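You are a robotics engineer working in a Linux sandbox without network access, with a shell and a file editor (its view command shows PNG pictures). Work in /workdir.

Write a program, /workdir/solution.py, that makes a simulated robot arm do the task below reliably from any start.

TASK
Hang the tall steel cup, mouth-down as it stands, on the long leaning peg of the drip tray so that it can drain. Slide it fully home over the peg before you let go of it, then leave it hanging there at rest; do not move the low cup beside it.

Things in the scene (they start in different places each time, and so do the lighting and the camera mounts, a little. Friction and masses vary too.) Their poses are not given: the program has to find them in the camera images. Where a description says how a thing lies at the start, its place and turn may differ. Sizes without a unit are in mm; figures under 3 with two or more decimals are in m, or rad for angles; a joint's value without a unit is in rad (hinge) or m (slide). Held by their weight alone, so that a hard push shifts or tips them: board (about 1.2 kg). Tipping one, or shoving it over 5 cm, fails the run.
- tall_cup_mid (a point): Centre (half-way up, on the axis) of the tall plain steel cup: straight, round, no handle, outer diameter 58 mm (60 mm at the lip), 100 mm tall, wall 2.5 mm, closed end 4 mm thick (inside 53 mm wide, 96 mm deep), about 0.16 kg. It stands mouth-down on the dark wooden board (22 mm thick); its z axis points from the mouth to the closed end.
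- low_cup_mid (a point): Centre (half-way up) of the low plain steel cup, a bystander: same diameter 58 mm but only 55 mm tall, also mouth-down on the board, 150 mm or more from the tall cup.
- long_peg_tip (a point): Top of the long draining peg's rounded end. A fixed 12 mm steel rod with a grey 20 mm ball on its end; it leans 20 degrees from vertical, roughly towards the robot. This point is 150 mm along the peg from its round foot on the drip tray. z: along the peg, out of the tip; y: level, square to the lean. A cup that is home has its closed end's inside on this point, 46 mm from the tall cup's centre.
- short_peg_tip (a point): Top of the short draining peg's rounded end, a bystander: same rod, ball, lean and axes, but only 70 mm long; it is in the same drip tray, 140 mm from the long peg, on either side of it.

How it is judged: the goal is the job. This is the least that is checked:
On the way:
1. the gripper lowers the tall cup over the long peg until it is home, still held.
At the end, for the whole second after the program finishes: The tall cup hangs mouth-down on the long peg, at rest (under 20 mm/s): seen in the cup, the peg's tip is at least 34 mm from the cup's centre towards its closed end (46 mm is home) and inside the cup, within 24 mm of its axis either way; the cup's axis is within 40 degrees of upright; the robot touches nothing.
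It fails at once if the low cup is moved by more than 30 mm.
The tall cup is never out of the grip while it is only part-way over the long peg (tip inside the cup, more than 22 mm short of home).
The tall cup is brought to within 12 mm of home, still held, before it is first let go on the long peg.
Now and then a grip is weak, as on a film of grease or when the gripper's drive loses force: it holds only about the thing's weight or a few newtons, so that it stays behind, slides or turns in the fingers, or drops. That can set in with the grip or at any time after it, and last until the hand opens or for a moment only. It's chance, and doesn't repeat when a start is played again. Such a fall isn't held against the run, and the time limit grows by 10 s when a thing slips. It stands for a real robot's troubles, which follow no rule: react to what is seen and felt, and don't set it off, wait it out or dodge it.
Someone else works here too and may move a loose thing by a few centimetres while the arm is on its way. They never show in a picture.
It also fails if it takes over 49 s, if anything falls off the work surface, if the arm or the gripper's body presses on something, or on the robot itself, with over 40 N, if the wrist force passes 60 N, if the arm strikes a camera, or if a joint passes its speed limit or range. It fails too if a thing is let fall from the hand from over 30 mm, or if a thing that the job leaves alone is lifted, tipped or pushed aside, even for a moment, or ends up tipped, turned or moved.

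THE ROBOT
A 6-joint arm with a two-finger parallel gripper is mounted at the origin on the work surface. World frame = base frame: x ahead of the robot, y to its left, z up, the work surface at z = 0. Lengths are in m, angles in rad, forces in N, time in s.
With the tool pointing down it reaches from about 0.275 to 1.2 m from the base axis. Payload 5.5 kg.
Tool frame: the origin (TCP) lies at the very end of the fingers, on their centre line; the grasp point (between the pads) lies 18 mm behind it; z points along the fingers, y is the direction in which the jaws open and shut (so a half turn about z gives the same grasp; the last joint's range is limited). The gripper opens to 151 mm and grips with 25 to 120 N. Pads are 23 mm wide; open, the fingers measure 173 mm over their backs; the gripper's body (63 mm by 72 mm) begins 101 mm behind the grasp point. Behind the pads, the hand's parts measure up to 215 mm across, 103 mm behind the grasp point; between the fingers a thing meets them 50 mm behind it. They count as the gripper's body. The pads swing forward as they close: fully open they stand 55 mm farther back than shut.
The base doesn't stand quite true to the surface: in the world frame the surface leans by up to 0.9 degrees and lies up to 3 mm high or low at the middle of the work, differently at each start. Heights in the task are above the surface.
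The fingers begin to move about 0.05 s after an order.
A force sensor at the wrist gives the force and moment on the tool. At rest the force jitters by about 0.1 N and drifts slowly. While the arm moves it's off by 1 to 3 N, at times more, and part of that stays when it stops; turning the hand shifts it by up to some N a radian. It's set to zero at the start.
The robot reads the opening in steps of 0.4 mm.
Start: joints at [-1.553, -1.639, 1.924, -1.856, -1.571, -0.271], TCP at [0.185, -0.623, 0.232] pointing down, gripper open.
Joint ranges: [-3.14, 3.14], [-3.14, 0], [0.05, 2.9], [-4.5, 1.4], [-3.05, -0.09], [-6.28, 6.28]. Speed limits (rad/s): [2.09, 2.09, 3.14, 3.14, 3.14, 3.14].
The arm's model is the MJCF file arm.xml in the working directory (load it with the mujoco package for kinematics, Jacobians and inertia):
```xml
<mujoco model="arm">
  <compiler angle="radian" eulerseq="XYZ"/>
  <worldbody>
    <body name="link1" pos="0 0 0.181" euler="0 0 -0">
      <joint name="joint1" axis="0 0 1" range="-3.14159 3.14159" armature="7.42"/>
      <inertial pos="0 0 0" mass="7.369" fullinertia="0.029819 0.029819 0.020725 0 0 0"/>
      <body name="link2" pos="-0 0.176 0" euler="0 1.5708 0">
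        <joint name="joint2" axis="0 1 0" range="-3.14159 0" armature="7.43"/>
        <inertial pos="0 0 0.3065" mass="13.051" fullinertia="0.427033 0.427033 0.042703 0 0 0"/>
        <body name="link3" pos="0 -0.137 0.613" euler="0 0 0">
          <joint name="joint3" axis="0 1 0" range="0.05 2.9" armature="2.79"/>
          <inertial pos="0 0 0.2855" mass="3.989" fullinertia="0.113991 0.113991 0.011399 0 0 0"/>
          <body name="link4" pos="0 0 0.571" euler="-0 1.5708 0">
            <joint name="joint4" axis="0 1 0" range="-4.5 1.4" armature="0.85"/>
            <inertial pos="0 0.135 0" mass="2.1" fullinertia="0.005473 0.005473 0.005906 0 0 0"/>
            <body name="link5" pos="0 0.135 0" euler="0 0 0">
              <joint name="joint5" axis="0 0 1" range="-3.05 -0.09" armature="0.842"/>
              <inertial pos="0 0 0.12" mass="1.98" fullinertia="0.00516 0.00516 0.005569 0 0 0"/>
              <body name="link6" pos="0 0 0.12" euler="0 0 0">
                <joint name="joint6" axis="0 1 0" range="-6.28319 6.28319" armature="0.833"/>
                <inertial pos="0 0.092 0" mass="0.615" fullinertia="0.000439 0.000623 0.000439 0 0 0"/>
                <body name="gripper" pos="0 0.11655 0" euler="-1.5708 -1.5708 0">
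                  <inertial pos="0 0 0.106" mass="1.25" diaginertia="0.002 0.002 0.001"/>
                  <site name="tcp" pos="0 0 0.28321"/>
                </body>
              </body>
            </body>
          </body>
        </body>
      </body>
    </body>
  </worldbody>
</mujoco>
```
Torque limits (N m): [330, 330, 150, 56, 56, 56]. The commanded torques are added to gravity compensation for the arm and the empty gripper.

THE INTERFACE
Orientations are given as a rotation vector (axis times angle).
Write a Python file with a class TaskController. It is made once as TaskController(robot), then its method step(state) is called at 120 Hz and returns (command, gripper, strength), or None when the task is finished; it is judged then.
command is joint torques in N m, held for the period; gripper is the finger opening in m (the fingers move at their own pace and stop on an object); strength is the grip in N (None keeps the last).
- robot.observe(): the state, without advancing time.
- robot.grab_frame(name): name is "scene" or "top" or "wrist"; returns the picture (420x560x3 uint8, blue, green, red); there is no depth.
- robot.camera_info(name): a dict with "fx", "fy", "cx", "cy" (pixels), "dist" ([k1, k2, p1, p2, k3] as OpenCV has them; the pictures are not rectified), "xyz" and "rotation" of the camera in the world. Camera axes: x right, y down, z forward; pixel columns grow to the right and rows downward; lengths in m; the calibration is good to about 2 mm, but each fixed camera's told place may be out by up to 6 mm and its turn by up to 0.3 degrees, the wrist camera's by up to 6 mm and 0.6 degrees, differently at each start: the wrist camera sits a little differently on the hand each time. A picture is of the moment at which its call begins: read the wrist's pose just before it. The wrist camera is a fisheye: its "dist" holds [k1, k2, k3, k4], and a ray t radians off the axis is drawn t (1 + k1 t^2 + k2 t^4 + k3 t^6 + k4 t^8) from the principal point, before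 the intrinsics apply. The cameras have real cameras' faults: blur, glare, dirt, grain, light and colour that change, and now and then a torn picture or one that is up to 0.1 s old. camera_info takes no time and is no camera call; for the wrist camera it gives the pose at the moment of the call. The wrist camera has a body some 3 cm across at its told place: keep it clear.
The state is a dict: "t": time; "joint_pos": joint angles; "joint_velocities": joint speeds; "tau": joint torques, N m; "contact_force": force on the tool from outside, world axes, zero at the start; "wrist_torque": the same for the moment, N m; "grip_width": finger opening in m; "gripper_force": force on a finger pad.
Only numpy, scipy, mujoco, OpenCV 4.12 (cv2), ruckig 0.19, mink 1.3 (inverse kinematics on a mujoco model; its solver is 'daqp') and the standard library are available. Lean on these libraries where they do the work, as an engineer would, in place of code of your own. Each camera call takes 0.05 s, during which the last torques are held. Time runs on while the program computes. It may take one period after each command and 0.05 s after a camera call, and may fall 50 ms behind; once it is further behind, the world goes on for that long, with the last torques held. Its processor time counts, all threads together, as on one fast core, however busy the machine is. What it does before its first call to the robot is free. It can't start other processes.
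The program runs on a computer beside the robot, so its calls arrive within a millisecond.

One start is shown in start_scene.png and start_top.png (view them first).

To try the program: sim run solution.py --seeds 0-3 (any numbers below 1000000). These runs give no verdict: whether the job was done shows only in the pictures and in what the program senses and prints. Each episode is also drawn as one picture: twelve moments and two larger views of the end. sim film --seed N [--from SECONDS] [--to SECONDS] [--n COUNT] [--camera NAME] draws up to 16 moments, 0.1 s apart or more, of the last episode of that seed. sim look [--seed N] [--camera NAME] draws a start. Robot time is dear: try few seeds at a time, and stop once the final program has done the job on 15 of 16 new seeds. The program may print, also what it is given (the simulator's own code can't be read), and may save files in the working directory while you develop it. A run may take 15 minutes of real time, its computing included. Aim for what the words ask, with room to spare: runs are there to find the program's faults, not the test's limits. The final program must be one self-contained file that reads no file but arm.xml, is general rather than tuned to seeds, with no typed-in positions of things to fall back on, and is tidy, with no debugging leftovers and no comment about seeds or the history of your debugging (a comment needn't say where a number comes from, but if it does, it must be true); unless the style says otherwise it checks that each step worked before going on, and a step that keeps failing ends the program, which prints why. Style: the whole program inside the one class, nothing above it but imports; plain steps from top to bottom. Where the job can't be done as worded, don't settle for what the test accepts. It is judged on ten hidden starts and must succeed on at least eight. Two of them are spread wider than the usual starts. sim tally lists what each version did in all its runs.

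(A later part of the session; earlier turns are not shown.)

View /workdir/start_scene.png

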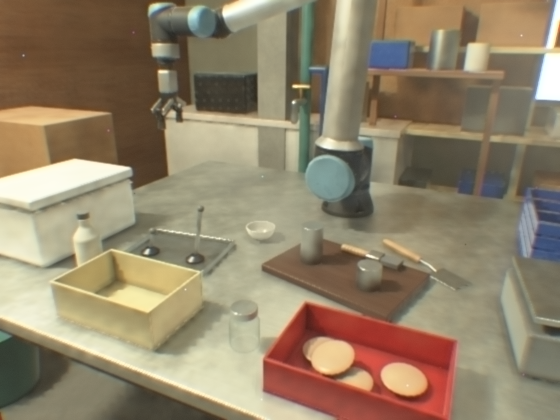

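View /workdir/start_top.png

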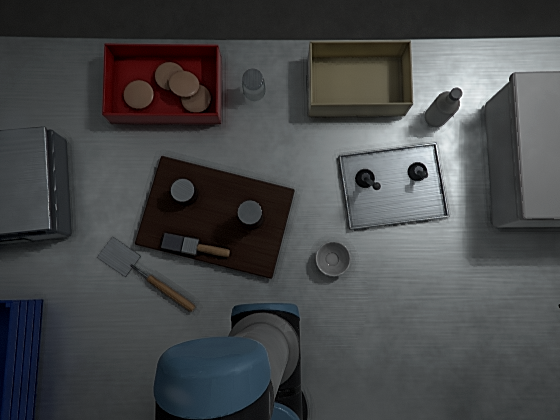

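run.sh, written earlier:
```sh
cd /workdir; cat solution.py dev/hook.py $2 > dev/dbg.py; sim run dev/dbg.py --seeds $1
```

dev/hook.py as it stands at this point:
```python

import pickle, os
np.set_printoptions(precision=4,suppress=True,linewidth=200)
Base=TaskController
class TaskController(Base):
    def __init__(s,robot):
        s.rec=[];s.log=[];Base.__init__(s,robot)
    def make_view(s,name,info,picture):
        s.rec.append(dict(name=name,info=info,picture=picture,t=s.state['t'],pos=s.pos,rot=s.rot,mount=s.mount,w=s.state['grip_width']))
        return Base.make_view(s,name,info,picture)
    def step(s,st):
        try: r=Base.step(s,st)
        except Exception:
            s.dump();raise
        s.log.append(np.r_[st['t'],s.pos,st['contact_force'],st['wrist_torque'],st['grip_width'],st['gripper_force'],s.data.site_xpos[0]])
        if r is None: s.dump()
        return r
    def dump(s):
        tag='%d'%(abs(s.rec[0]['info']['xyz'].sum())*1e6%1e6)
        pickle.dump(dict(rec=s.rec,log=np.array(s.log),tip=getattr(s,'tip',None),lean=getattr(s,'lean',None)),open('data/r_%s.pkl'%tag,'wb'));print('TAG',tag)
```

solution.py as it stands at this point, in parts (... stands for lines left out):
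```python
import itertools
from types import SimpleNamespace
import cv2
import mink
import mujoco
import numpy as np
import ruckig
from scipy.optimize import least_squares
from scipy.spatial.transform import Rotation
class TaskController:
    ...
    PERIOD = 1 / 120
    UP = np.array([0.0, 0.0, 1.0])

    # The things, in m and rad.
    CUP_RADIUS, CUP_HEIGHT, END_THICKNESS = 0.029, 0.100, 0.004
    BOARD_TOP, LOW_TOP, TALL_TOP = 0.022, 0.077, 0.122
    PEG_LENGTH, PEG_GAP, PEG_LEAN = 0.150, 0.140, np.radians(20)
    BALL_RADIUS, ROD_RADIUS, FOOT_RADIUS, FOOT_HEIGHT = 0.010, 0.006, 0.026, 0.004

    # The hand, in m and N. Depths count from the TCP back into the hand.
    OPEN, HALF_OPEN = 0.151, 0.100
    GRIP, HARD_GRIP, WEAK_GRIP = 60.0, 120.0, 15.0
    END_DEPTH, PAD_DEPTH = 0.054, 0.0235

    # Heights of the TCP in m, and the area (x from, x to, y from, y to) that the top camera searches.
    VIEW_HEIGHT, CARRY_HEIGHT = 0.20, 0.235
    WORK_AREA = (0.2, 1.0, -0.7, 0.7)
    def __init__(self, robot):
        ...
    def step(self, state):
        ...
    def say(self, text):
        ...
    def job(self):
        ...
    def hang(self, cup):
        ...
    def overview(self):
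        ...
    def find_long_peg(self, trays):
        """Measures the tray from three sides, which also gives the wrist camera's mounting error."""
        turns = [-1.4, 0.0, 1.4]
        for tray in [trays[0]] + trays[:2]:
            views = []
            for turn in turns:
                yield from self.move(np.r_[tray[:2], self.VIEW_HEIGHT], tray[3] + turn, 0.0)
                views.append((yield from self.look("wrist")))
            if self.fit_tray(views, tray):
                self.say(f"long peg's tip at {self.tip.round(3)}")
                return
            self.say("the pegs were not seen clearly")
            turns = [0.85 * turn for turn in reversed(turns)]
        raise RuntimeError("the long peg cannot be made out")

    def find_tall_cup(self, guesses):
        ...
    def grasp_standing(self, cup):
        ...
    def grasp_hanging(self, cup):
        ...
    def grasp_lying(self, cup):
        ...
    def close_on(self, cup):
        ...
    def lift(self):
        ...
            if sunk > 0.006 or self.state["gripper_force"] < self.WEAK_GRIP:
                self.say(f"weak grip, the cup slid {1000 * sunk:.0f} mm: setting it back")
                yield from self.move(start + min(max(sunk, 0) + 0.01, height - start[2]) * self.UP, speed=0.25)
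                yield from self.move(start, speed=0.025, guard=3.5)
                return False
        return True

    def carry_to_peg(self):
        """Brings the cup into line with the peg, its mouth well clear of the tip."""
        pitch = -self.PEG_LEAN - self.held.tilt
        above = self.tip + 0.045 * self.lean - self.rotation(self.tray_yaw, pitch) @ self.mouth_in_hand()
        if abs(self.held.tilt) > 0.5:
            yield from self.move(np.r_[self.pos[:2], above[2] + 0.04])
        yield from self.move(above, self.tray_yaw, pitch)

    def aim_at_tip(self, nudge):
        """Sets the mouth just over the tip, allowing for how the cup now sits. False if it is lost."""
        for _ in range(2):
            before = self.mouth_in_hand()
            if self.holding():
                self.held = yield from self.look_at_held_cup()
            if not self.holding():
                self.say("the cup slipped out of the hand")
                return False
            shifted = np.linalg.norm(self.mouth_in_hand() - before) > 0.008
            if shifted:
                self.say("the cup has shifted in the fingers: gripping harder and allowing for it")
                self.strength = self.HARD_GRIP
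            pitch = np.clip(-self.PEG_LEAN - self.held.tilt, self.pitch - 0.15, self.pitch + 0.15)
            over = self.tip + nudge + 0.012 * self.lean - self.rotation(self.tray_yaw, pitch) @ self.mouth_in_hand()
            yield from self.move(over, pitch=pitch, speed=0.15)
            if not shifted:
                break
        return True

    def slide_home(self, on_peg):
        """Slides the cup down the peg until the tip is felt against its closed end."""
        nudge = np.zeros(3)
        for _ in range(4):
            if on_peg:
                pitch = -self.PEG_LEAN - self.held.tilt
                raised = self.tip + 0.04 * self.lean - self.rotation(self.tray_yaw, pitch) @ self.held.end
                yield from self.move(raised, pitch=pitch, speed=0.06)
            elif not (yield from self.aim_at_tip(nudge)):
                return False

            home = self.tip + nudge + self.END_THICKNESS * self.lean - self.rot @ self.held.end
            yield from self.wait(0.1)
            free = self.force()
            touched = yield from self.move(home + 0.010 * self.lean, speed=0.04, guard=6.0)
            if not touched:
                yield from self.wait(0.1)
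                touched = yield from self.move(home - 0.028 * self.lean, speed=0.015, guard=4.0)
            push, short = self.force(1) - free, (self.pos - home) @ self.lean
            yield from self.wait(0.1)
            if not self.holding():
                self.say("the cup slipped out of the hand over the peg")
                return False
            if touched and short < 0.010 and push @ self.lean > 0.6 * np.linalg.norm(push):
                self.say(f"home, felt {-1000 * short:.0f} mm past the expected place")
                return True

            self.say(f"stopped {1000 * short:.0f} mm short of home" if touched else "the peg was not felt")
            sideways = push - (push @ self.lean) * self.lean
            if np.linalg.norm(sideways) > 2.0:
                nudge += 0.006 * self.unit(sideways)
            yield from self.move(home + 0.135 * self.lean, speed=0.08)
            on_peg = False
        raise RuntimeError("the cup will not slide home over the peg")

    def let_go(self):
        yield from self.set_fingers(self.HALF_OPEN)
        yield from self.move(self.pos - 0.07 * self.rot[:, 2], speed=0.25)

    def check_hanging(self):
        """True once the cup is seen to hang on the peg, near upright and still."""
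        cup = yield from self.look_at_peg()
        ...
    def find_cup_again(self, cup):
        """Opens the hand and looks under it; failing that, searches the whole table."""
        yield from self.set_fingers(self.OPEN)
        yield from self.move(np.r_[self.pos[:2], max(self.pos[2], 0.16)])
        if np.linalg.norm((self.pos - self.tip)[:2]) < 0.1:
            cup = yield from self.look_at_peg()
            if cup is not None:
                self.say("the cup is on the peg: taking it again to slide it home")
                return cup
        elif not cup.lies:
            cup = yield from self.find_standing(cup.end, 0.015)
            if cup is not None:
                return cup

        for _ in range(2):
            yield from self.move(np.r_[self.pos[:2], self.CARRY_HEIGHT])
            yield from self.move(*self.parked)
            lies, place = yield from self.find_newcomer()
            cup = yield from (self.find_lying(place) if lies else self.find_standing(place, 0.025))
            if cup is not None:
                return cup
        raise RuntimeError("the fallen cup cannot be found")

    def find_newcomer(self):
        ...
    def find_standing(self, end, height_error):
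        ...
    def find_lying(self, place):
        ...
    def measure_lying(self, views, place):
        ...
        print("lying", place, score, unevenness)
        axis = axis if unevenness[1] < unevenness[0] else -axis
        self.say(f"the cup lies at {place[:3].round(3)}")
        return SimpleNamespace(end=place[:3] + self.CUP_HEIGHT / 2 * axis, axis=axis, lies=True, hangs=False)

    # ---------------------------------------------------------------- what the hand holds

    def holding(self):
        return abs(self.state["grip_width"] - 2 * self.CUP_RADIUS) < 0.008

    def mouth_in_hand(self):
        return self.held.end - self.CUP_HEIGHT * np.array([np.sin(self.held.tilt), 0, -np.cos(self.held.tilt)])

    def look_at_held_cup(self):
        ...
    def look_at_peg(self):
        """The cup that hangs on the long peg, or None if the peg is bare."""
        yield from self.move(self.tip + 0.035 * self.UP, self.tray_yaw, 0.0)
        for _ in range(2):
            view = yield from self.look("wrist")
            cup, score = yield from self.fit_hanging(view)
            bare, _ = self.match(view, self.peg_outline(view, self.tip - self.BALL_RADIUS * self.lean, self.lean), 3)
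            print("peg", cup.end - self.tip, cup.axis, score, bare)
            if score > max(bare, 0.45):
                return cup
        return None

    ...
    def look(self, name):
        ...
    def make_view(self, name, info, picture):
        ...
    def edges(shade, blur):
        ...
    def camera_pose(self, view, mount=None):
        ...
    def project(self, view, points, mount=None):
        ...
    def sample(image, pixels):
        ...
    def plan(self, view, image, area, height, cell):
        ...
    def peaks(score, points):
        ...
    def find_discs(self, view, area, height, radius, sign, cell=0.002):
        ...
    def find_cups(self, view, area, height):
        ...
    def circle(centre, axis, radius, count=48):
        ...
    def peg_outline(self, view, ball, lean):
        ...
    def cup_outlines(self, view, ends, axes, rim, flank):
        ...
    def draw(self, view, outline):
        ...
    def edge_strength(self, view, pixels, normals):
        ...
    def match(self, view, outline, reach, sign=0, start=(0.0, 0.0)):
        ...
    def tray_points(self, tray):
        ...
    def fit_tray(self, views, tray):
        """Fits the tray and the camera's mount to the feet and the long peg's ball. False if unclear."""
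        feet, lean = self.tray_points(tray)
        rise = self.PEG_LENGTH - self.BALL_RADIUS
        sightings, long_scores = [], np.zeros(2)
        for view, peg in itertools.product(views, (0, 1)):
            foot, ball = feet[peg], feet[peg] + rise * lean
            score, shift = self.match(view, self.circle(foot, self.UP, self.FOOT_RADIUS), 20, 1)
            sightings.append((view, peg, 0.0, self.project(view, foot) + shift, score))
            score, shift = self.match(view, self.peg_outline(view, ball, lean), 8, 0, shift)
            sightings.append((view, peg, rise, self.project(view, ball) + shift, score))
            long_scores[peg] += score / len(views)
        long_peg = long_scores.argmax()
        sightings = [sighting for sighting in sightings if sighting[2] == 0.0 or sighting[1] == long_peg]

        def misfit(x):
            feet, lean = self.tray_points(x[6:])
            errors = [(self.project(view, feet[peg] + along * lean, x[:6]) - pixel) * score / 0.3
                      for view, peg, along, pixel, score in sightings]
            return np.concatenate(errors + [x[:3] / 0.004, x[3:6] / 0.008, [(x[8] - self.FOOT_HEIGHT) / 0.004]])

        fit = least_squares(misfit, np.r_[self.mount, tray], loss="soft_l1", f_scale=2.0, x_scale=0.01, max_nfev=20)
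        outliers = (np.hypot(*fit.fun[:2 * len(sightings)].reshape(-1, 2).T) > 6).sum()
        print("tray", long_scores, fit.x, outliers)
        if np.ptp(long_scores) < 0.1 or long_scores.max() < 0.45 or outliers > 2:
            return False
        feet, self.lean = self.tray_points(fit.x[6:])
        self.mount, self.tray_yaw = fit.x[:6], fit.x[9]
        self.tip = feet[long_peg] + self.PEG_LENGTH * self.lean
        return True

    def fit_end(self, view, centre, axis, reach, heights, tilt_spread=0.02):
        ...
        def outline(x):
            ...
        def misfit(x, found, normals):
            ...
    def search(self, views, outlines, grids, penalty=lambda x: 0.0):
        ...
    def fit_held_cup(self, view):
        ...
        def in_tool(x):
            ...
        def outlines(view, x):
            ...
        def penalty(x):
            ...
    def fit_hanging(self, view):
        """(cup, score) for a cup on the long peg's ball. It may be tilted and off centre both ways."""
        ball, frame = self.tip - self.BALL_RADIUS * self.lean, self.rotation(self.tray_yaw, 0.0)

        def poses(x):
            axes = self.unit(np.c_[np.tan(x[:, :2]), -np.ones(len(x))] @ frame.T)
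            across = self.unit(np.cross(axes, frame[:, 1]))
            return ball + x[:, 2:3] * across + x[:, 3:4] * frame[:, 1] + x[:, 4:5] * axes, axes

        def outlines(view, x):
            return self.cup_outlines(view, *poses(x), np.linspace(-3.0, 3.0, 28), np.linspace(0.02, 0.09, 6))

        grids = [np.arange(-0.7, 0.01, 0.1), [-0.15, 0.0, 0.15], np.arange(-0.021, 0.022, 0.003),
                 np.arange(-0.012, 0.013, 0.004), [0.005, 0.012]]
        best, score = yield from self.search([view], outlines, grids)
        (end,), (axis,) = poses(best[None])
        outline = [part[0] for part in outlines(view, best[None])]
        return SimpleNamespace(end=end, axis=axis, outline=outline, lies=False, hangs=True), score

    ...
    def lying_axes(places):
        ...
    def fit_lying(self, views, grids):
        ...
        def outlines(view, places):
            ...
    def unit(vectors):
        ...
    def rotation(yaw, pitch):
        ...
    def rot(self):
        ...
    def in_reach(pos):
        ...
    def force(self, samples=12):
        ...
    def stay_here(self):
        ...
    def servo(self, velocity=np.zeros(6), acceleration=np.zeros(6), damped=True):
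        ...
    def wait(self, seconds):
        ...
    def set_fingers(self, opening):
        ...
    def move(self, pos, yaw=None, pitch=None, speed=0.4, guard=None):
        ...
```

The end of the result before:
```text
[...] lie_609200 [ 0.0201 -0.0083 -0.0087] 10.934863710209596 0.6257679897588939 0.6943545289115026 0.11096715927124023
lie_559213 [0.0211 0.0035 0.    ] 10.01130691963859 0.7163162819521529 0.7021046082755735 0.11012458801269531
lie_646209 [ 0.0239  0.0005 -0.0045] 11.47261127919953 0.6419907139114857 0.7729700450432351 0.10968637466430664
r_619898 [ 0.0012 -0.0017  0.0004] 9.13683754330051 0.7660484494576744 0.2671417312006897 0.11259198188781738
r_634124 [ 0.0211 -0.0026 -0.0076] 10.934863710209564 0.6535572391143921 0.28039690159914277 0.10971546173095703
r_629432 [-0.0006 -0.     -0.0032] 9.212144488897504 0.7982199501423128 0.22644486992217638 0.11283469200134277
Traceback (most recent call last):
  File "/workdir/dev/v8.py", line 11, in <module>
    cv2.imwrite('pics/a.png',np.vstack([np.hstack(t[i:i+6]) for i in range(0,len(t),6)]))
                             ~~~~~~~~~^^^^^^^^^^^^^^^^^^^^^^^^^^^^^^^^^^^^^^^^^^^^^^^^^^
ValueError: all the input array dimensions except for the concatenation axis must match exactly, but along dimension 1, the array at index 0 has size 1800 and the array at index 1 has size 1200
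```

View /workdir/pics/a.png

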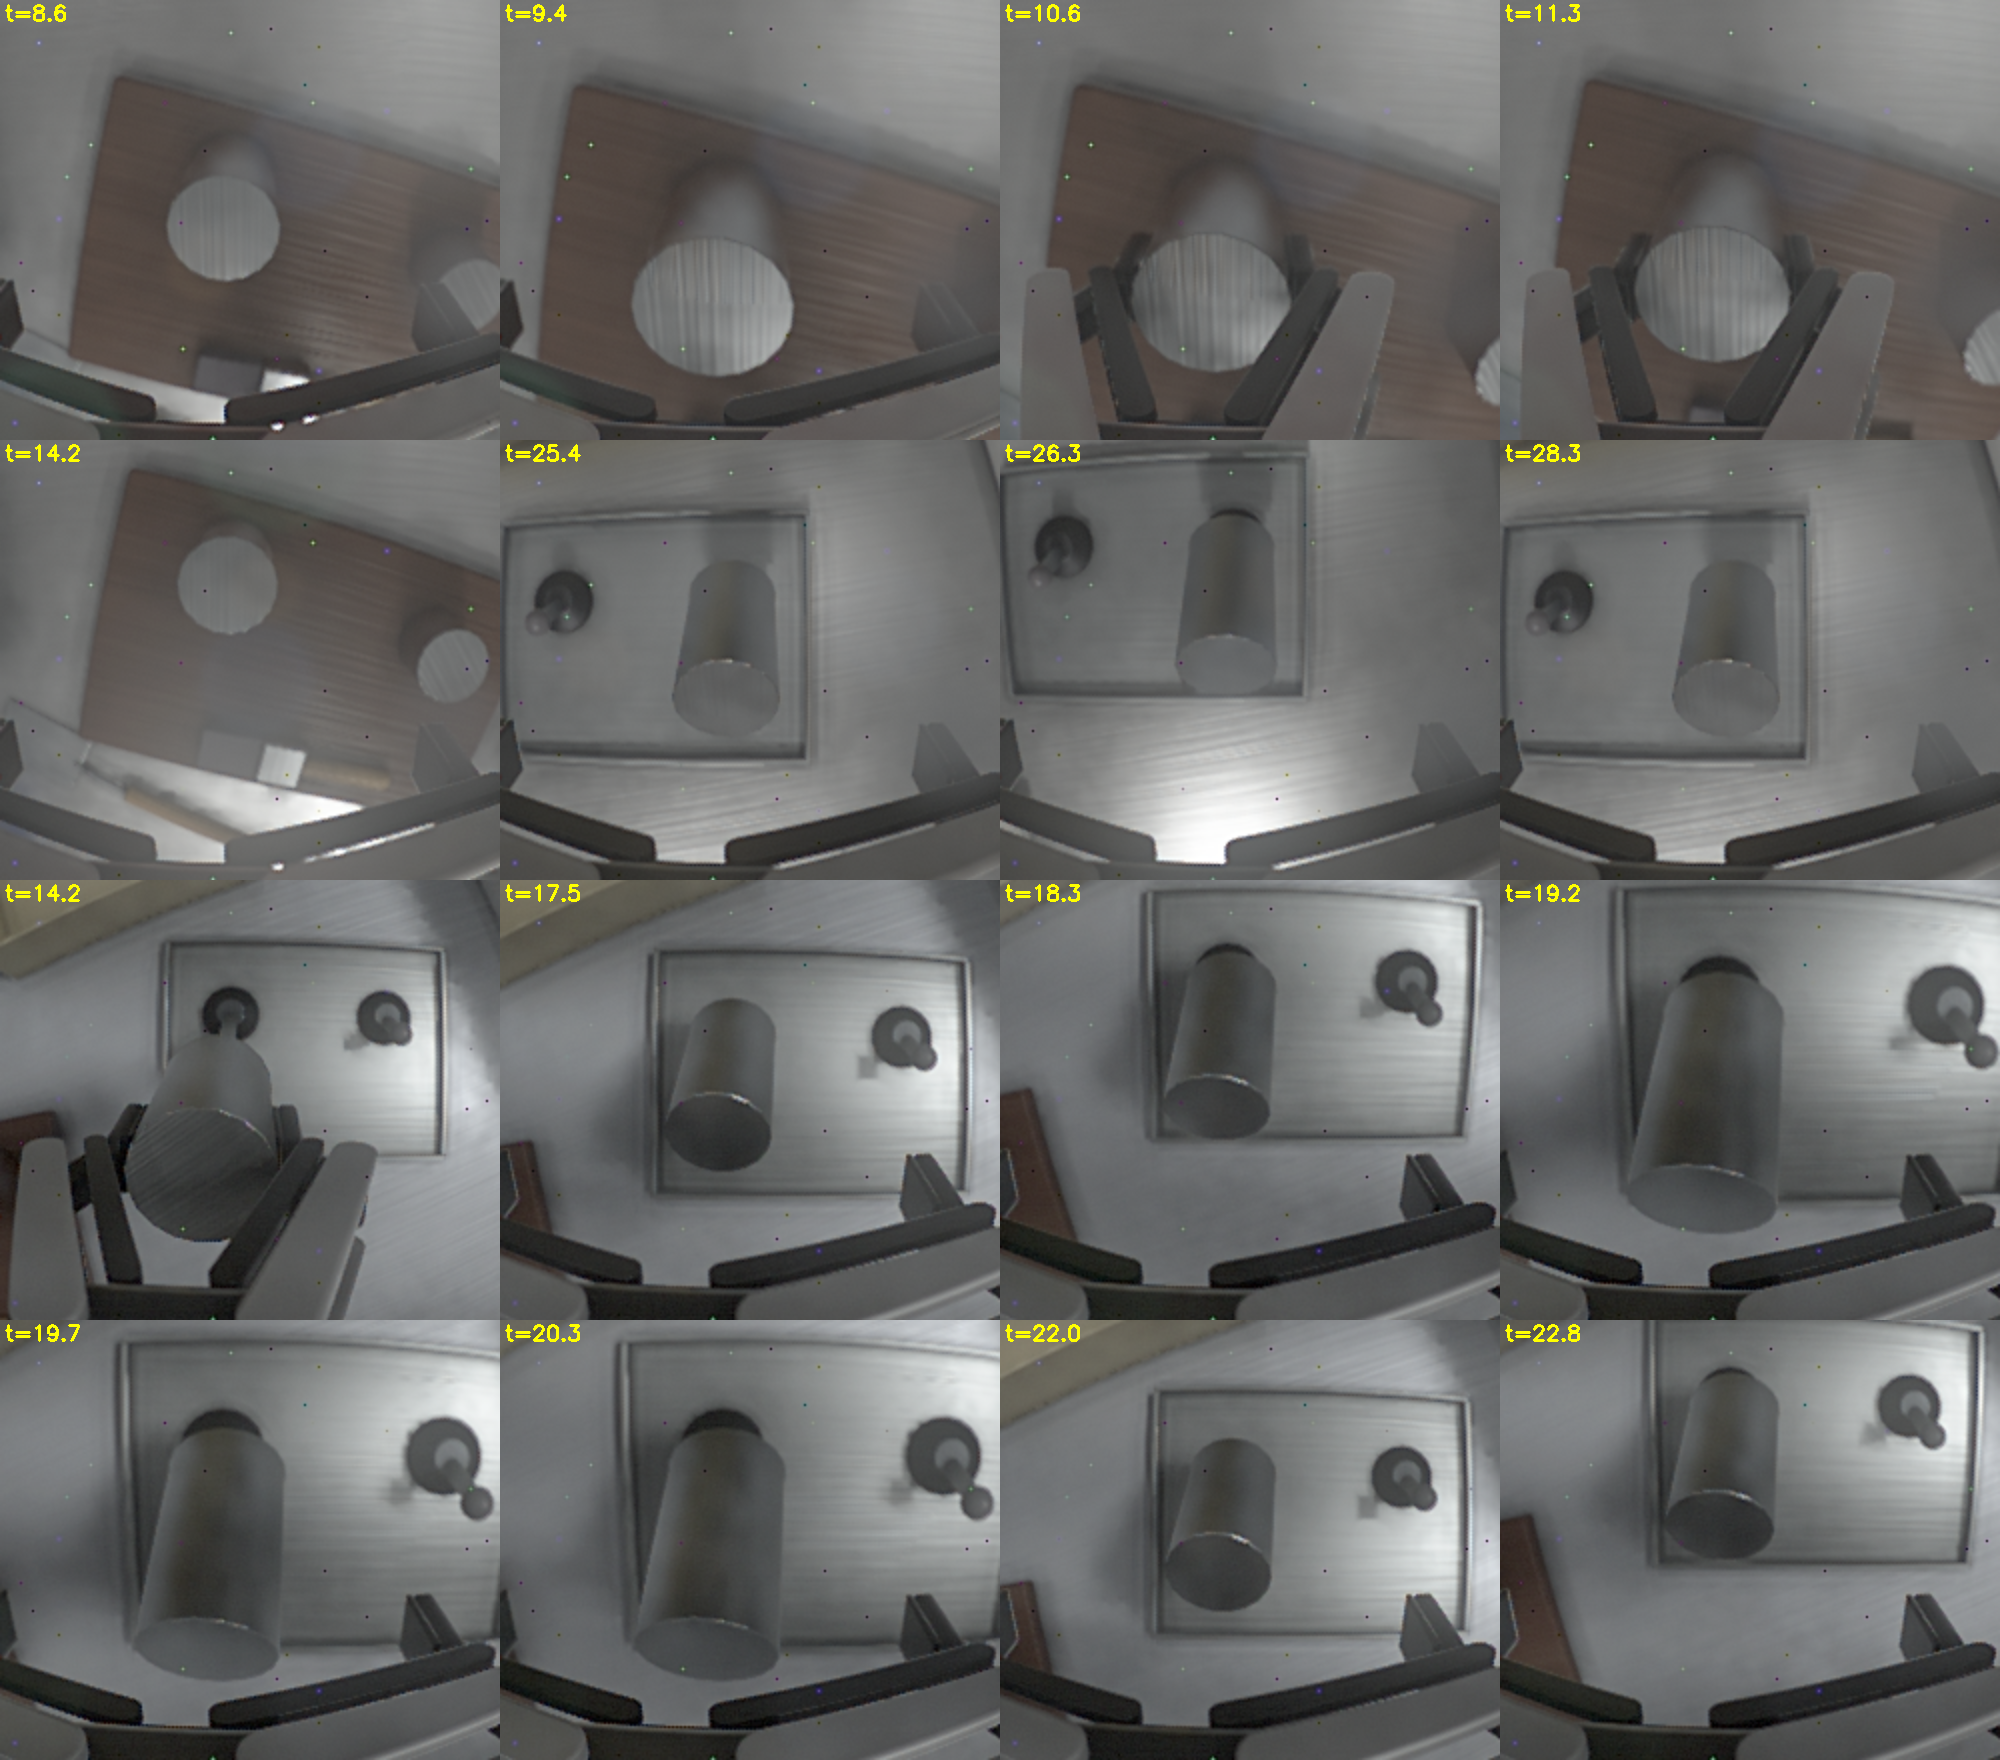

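```bash
cd /workdir; python - <<'E'
s=open('solution.py').read()
def rep(a,b):
    global s
    assert a in s,a
    s=s.replace(a,b)
def between(a,b,new):
    global s
    i=s.index(a);j=s.index(b,i);s=s[:i]+new+s[j:]
between('    def carry_to_peg','    def let_go','''    def carry_to_peg(self):
        """Brings the cup into line over the peg, its mouth well clear of the ball."""
        pitch = -self.CUP_LEAN - self.held.tilt
        above = self.on_line(0.045) - self.rotation(self.tray_yaw, pitch) @ self.mouth_in_hand()
        if above[2] > self.pos[2] + 0.02 or abs(self.held.tilt) > 0.5:
            yield from self.move(np.r_[self.pos[:2], above[2] + 0.03])
        yield from self.move(above, self.tray_yaw, pitch)

    def aim_at_ball(self, nudge):
        """Sets the mouth just over the ball, allowing for how the cup now sits. False if it is lost."""
        for _ in range(2):
            before = self.mouth_in_hand()
            if self.holding():
                self.held = yield from self.look_at_held_cup()
            if not self.holding():
                self.say("the cup slipped out of the hand")
                return False
            shifted = np.linalg.norm(self.mouth_in_hand() - before) > 0.008
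            if shifted:
                self.say("the cup has shifted in the fingers: gripping harder and allowing for it")
                self.strength = self.HARD_GRIP
            pitch = np.clip(-self.CUP_LEAN - self.held.tilt, self.pitch - 0.15, self.pitch + 0.15)
            over = self.on_line(0.012) + nudge - self.rotation(self.tray_yaw, pitch) @ self.mouth_in_hand()
            yield from self.move(over, pitch=pitch, speed=0.15)
            if not shifted:
                break
        return True

    def slide_home(self, on_peg):
        """Slides the cup down the peg until the ball is felt against its closed end. False if it is lost."""
        nudge = np.zeros(3)
        for _ in range(4):
            if on_peg:
                pitch = -self.CUP_LEAN - self.held.tilt
                raised = self.on_line(0.04) - self.rotation(self.tray_yaw, pitch) @ self.held.end
                yield from self.move(raised, pitch=pitch, speed=0.06)
            elif not (yield from self.aim_at_ball(nudge)):
                return False

            home = self.on_line(self.END_THICKNESS) + nudge - self.rot @ self.held.end
            yield from self.wait(0.1)
            free = self.force()
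            touched = yield from self.move(home + 0.010 * self.line, speed=0.04, guard=6.0)
            if not touched:
                yield from self.wait(0.1)
                touched = yield from self.move(home - 0.028 * self.line, speed=0.015, guard=4.0)
            push, short = self.force(1) - free, (self.pos - home) @ self.line
            yield from self.wait(0.1)
            if not self.holding():
                self.say("the cup slipped out of the hand over the peg")
                return False
            if touched and short < 0.010 and push @ self.line > 0.7 * np.linalg.norm(push):
                self.say(f"home, felt {-1000 * short:+.0f} mm from the expected place")
                print(push)
                return True

            self.say(f"stopped {1000 * short:.0f} mm short of home" if touched else "the peg was not felt")
            sideways = push - (push @ self.line) * self.line
            if np.linalg.norm(sideways) > 2.0:
                nudge += 0.005 * self.unit(sideways)
            yield from self.move(home + 0.135 * self.line, speed=0.08)
            on_peg = False
        raise RuntimeError("the cup will not slide home over the peg")

''')
rep('''    def holding(self):''','''    def on_line(self, gap):
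        """The point `gap` above the long peg's ball, on the line along which the cup slides."""
        return self.ball + (self.BALL_RADIUS + gap) * self.line

    def holding(self):''')
rep('''        self.tip = feet[long_peg] + self.PEG_LENGTH * self.lean
''','''        self.ball = feet[long_peg] + rise * self.lean
        self.line = -self.rotation(self.tray_yaw, -self.CUP_LEAN)[:, 2]
''')
rep('''long peg's tip at {self.tip.round(3)}''','''long peg's ball at {self.ball.round(3)}''')
rep("(self.pos - self.tip)[:2]","(self.pos - self.ball)[:2]")
rep("self.move(self.tip + 0.035 * self.UP","self.move(self.ball + 0.045 * self.UP")
rep("self.peg_outline(view, self.tip - self.BALL_RADIUS * self.lean, self.lean)","self.peg_outline(view, self.ball, self.lean)")
rep("cup.end - self.tip","cup.end - self.ball")
rep("if score > max(bare, 0.45):","if score > max(bare + 0.1, 0.45):")
rep("ball, frame = self.tip - self.BALL_RADIUS * self.lean, self.rotation(self.tray_yaw, 0.0)","frame = self.rotation(self.tray_yaw, 0.0)")
rep("return ball + x[:, 2:3]","return self.ball + x[:, 2:3]")
rep("np.arange(-0.7, 0.01, 0.1)","np.arange(-0.75, 0.01, 0.1)")
rep('''    # The hand, in m''','''    # The cup is slid on more upright than the peg, near its angle of rest, so that it hardly swings when let go.
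    CUP_LEAN = np.radians(13)

    # The hand, in m''')
assert 'self.tip' not in s
open('solution.py','w').write(s)
E
sed -i "s/tip=getattr(s,'tip',None)/ball=getattr(s,'ball',None)/" dev/hook.py; sed -i 's/s.tip\[0\]/s.ball[0]/' dev/drop.py dev/f_peg.py; sh dev/run.sh 18-20 dev/f_peg.py
```

```text
seed 18: ran (30.82 s, 0.1 s of it while the program computed)
  peaks (forces smoothed over 0.04 s; joint_speed as a share of its limit): {'wrist_N': 15.68, 'joint_speed': 0.48}
  printed:
    tray [0.7158 0.3595] [-0.0015 -0.0026  0.0042  0.0062 -0.0001  0.0006  0.5866 -0.2634  0.0092 -0.1967] 0
      5.5 s  long peg's ball at [ 0.526 -0.323  0.141]
      7.5 s  tall cup's end at [0.538 0.26  0.122]
    held 10.6833 [-0.0002 -0.0003 -0.0532] -0.006405437500000002 0.5871389441364614 0.057155000000000004 64.47635123544501
    held 11.3833 [-0.0005 -0.0008 -0.0527] -0.030135875000000006 0.6289204050492138 0.057155000000000004 63.47429051890174
    held 12.6 [-0.0003 -0.0003 -0.0525] -0.036541312500000006 0.744302716306587 0.057155000000000004 63.524845836197414
    held 14.8167 [-0.0001 -0.0004 -0.0523] -0.030135875000000003 0.7797473920650627 0.057155000000000004 63.50683973135176
     16.7 s  the cup slipped out of the hand over the peg
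    peg [-0.0217  0.0036 -0.0038] [-0.6328  0.1368  0.7621] 0.7888037189396658 0.386967200151123
     19.0 s  the cup is on the peg: taking it again to slide it home
    held 21.7583 [-0.0096  0.0005 -0.0497] -0.36149021210113397 0.660172352842557 0.057155000000000004 61.751667614773
     26.7 s  home, felt +1 mm from the expected place
    [-3.2683  1.9606  9.2534]
    peg [-0.004   0.0019  0.0024] [-0.1172  0.0609  0.9912] 0.7694191635862941 0.2510259030322058
     29.5 s  the cup hangs still, 8 degrees from upright
     29.5 s  done: the cup hangs on the long peg
    TAG 599678
seed 19: ran (30.42 s, 0.2 s of it while the program computed)
  peaks (forces smoothed over 0.04 s; joint_speed as a share of its limit): {'wrist_N': 12.76, 'joint_speed': 0.47}
  printed:
    tray [0.3979 0.7073] [ 0.0016 -0.0015 -0.0004 -0.0021  0.0034  0.0007  0.6122 -0.3566  0.0041 -0.3827] 0
      5.4 s  long peg's ball at [ 0.594 -0.274  0.136]
      7.4 s  tall cup's end at [0.57  0.168 0.122]
    held 10.525 [-0.0002 -0.0005 -0.0524] -0.017325 0.6827446581341784 0.05538 64.92803382404361
    held 11.225 [-0.0001 -0.0004 -0.0536] -0.0225658125 0.6651769241484158 0.05538 63.77582019436659
    held 12.4417 [ 0.0003 -0.0004 -0.0544] -0.0225658125 0.6958860518099617 0.05538 63.7700437883592
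    held 14.3167 [-0.0001 -0.0008 -0.0546] -0.0225658125 0.6663386801161031 0.05538 63.73731503998471
     16.3 s  the cup slipped out of the hand over the peg
    peg [-0.0208  0.0093 -0.0038] [-0.5938  0.267   0.759 ] 0.7503670398740725 0.5700503744165963
     18.8 s  the cup is on the peg: taking it again to slide it home
    held 21.5833 [-0.0081 -0.0001 -0.0528] -0.36595208710113436 0.7148649101794579 0.05538 62.18129126168532
     26.3 s  home, felt -2 mm from the expected place
    [-3.247   1.6435  9.7725]
    peg [-0.0064  0.0037  0.0039] [-0.147   0.0592  0.9874] 0.6849821361748016 0.24447911349029763
     29.1 s  the cup hangs still, 9 degrees from upright
     29.1 s  done: the cup hangs on the long peg
    TAG 615463
seed 20: ran (30.22 s, 0.17 s of it while the program computed)
  peaks (forces smoothed over 0.04 s; joint_speed as a share of its limit): {'wrist_N': 16.54, 'joint_speed': 0.47}
  printed:
    tray [0.4074 0.815 ] [-0.0013  0.0002  0.0044  0.0089  0.0036  0.0017  0.5806 -0.2552  0.008  -0.2261] 0
      5.5 s  long peg's ball at [ 0.55  -0.176  0.14 ]
      7.8 s  tall cup's end at [0.556 0.26  0.117]
    held 10.775 [ 0.0005  0.0004 -0.0538] -0.0052408125000000015 0.7474300783696387 0.05609 63.95762807075471
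    held 11.475 [ 0.0005  0.0005 -0.0558] -0.0052408125000000015 0.7083861433799983 0.05609 63.37442906243837
    held 12.7167 [ 0.0003  0.0003 -0.0554] -0.011646250000000004 0.6383646610045625 0.05609 63.35917677740895
    held 14.575 [ 0.0003 -0.0002 -0.0542] -0.011646250000000004 0.6888497693951684 0.05609 63.34114069165764
     16.2 s  the cup slipped out of the hand over the peg
    peg [-0.0213  0.0047 -0.0017] [-0.5931  0.1476  0.7915] 0.7706117691838544 0.3903458185325461
     18.4 s  the cup is on the peg: taking it again to slide it home
    held 21.1917 [-0.0082  0.0005 -0.0458] -0.33098683710113436 0.7355531800562427 0.055735 60.99468760167795
     26.2 s  home, felt +4 mm from the expected place
    [-1.8014  0.3612  6.0614]
    peg [0.0054 0.0017 0.0188] [-0.483   0.0554  0.8739] 0.6063042883711391 0.2651057383800298
     28.9 s  the cup hangs still, 29 degrees from upright
     28.9 s  done: the cup hangs on the long peg
    TAG 669492
seed 18 drawn, picture: /workdir/pics/film_53_18.png
seed 19 drawn, picture: /workdir/pics/film_53_19.png
seed 20 drawn, picture: /workdir/pics/film_53_20.png
3 run
```

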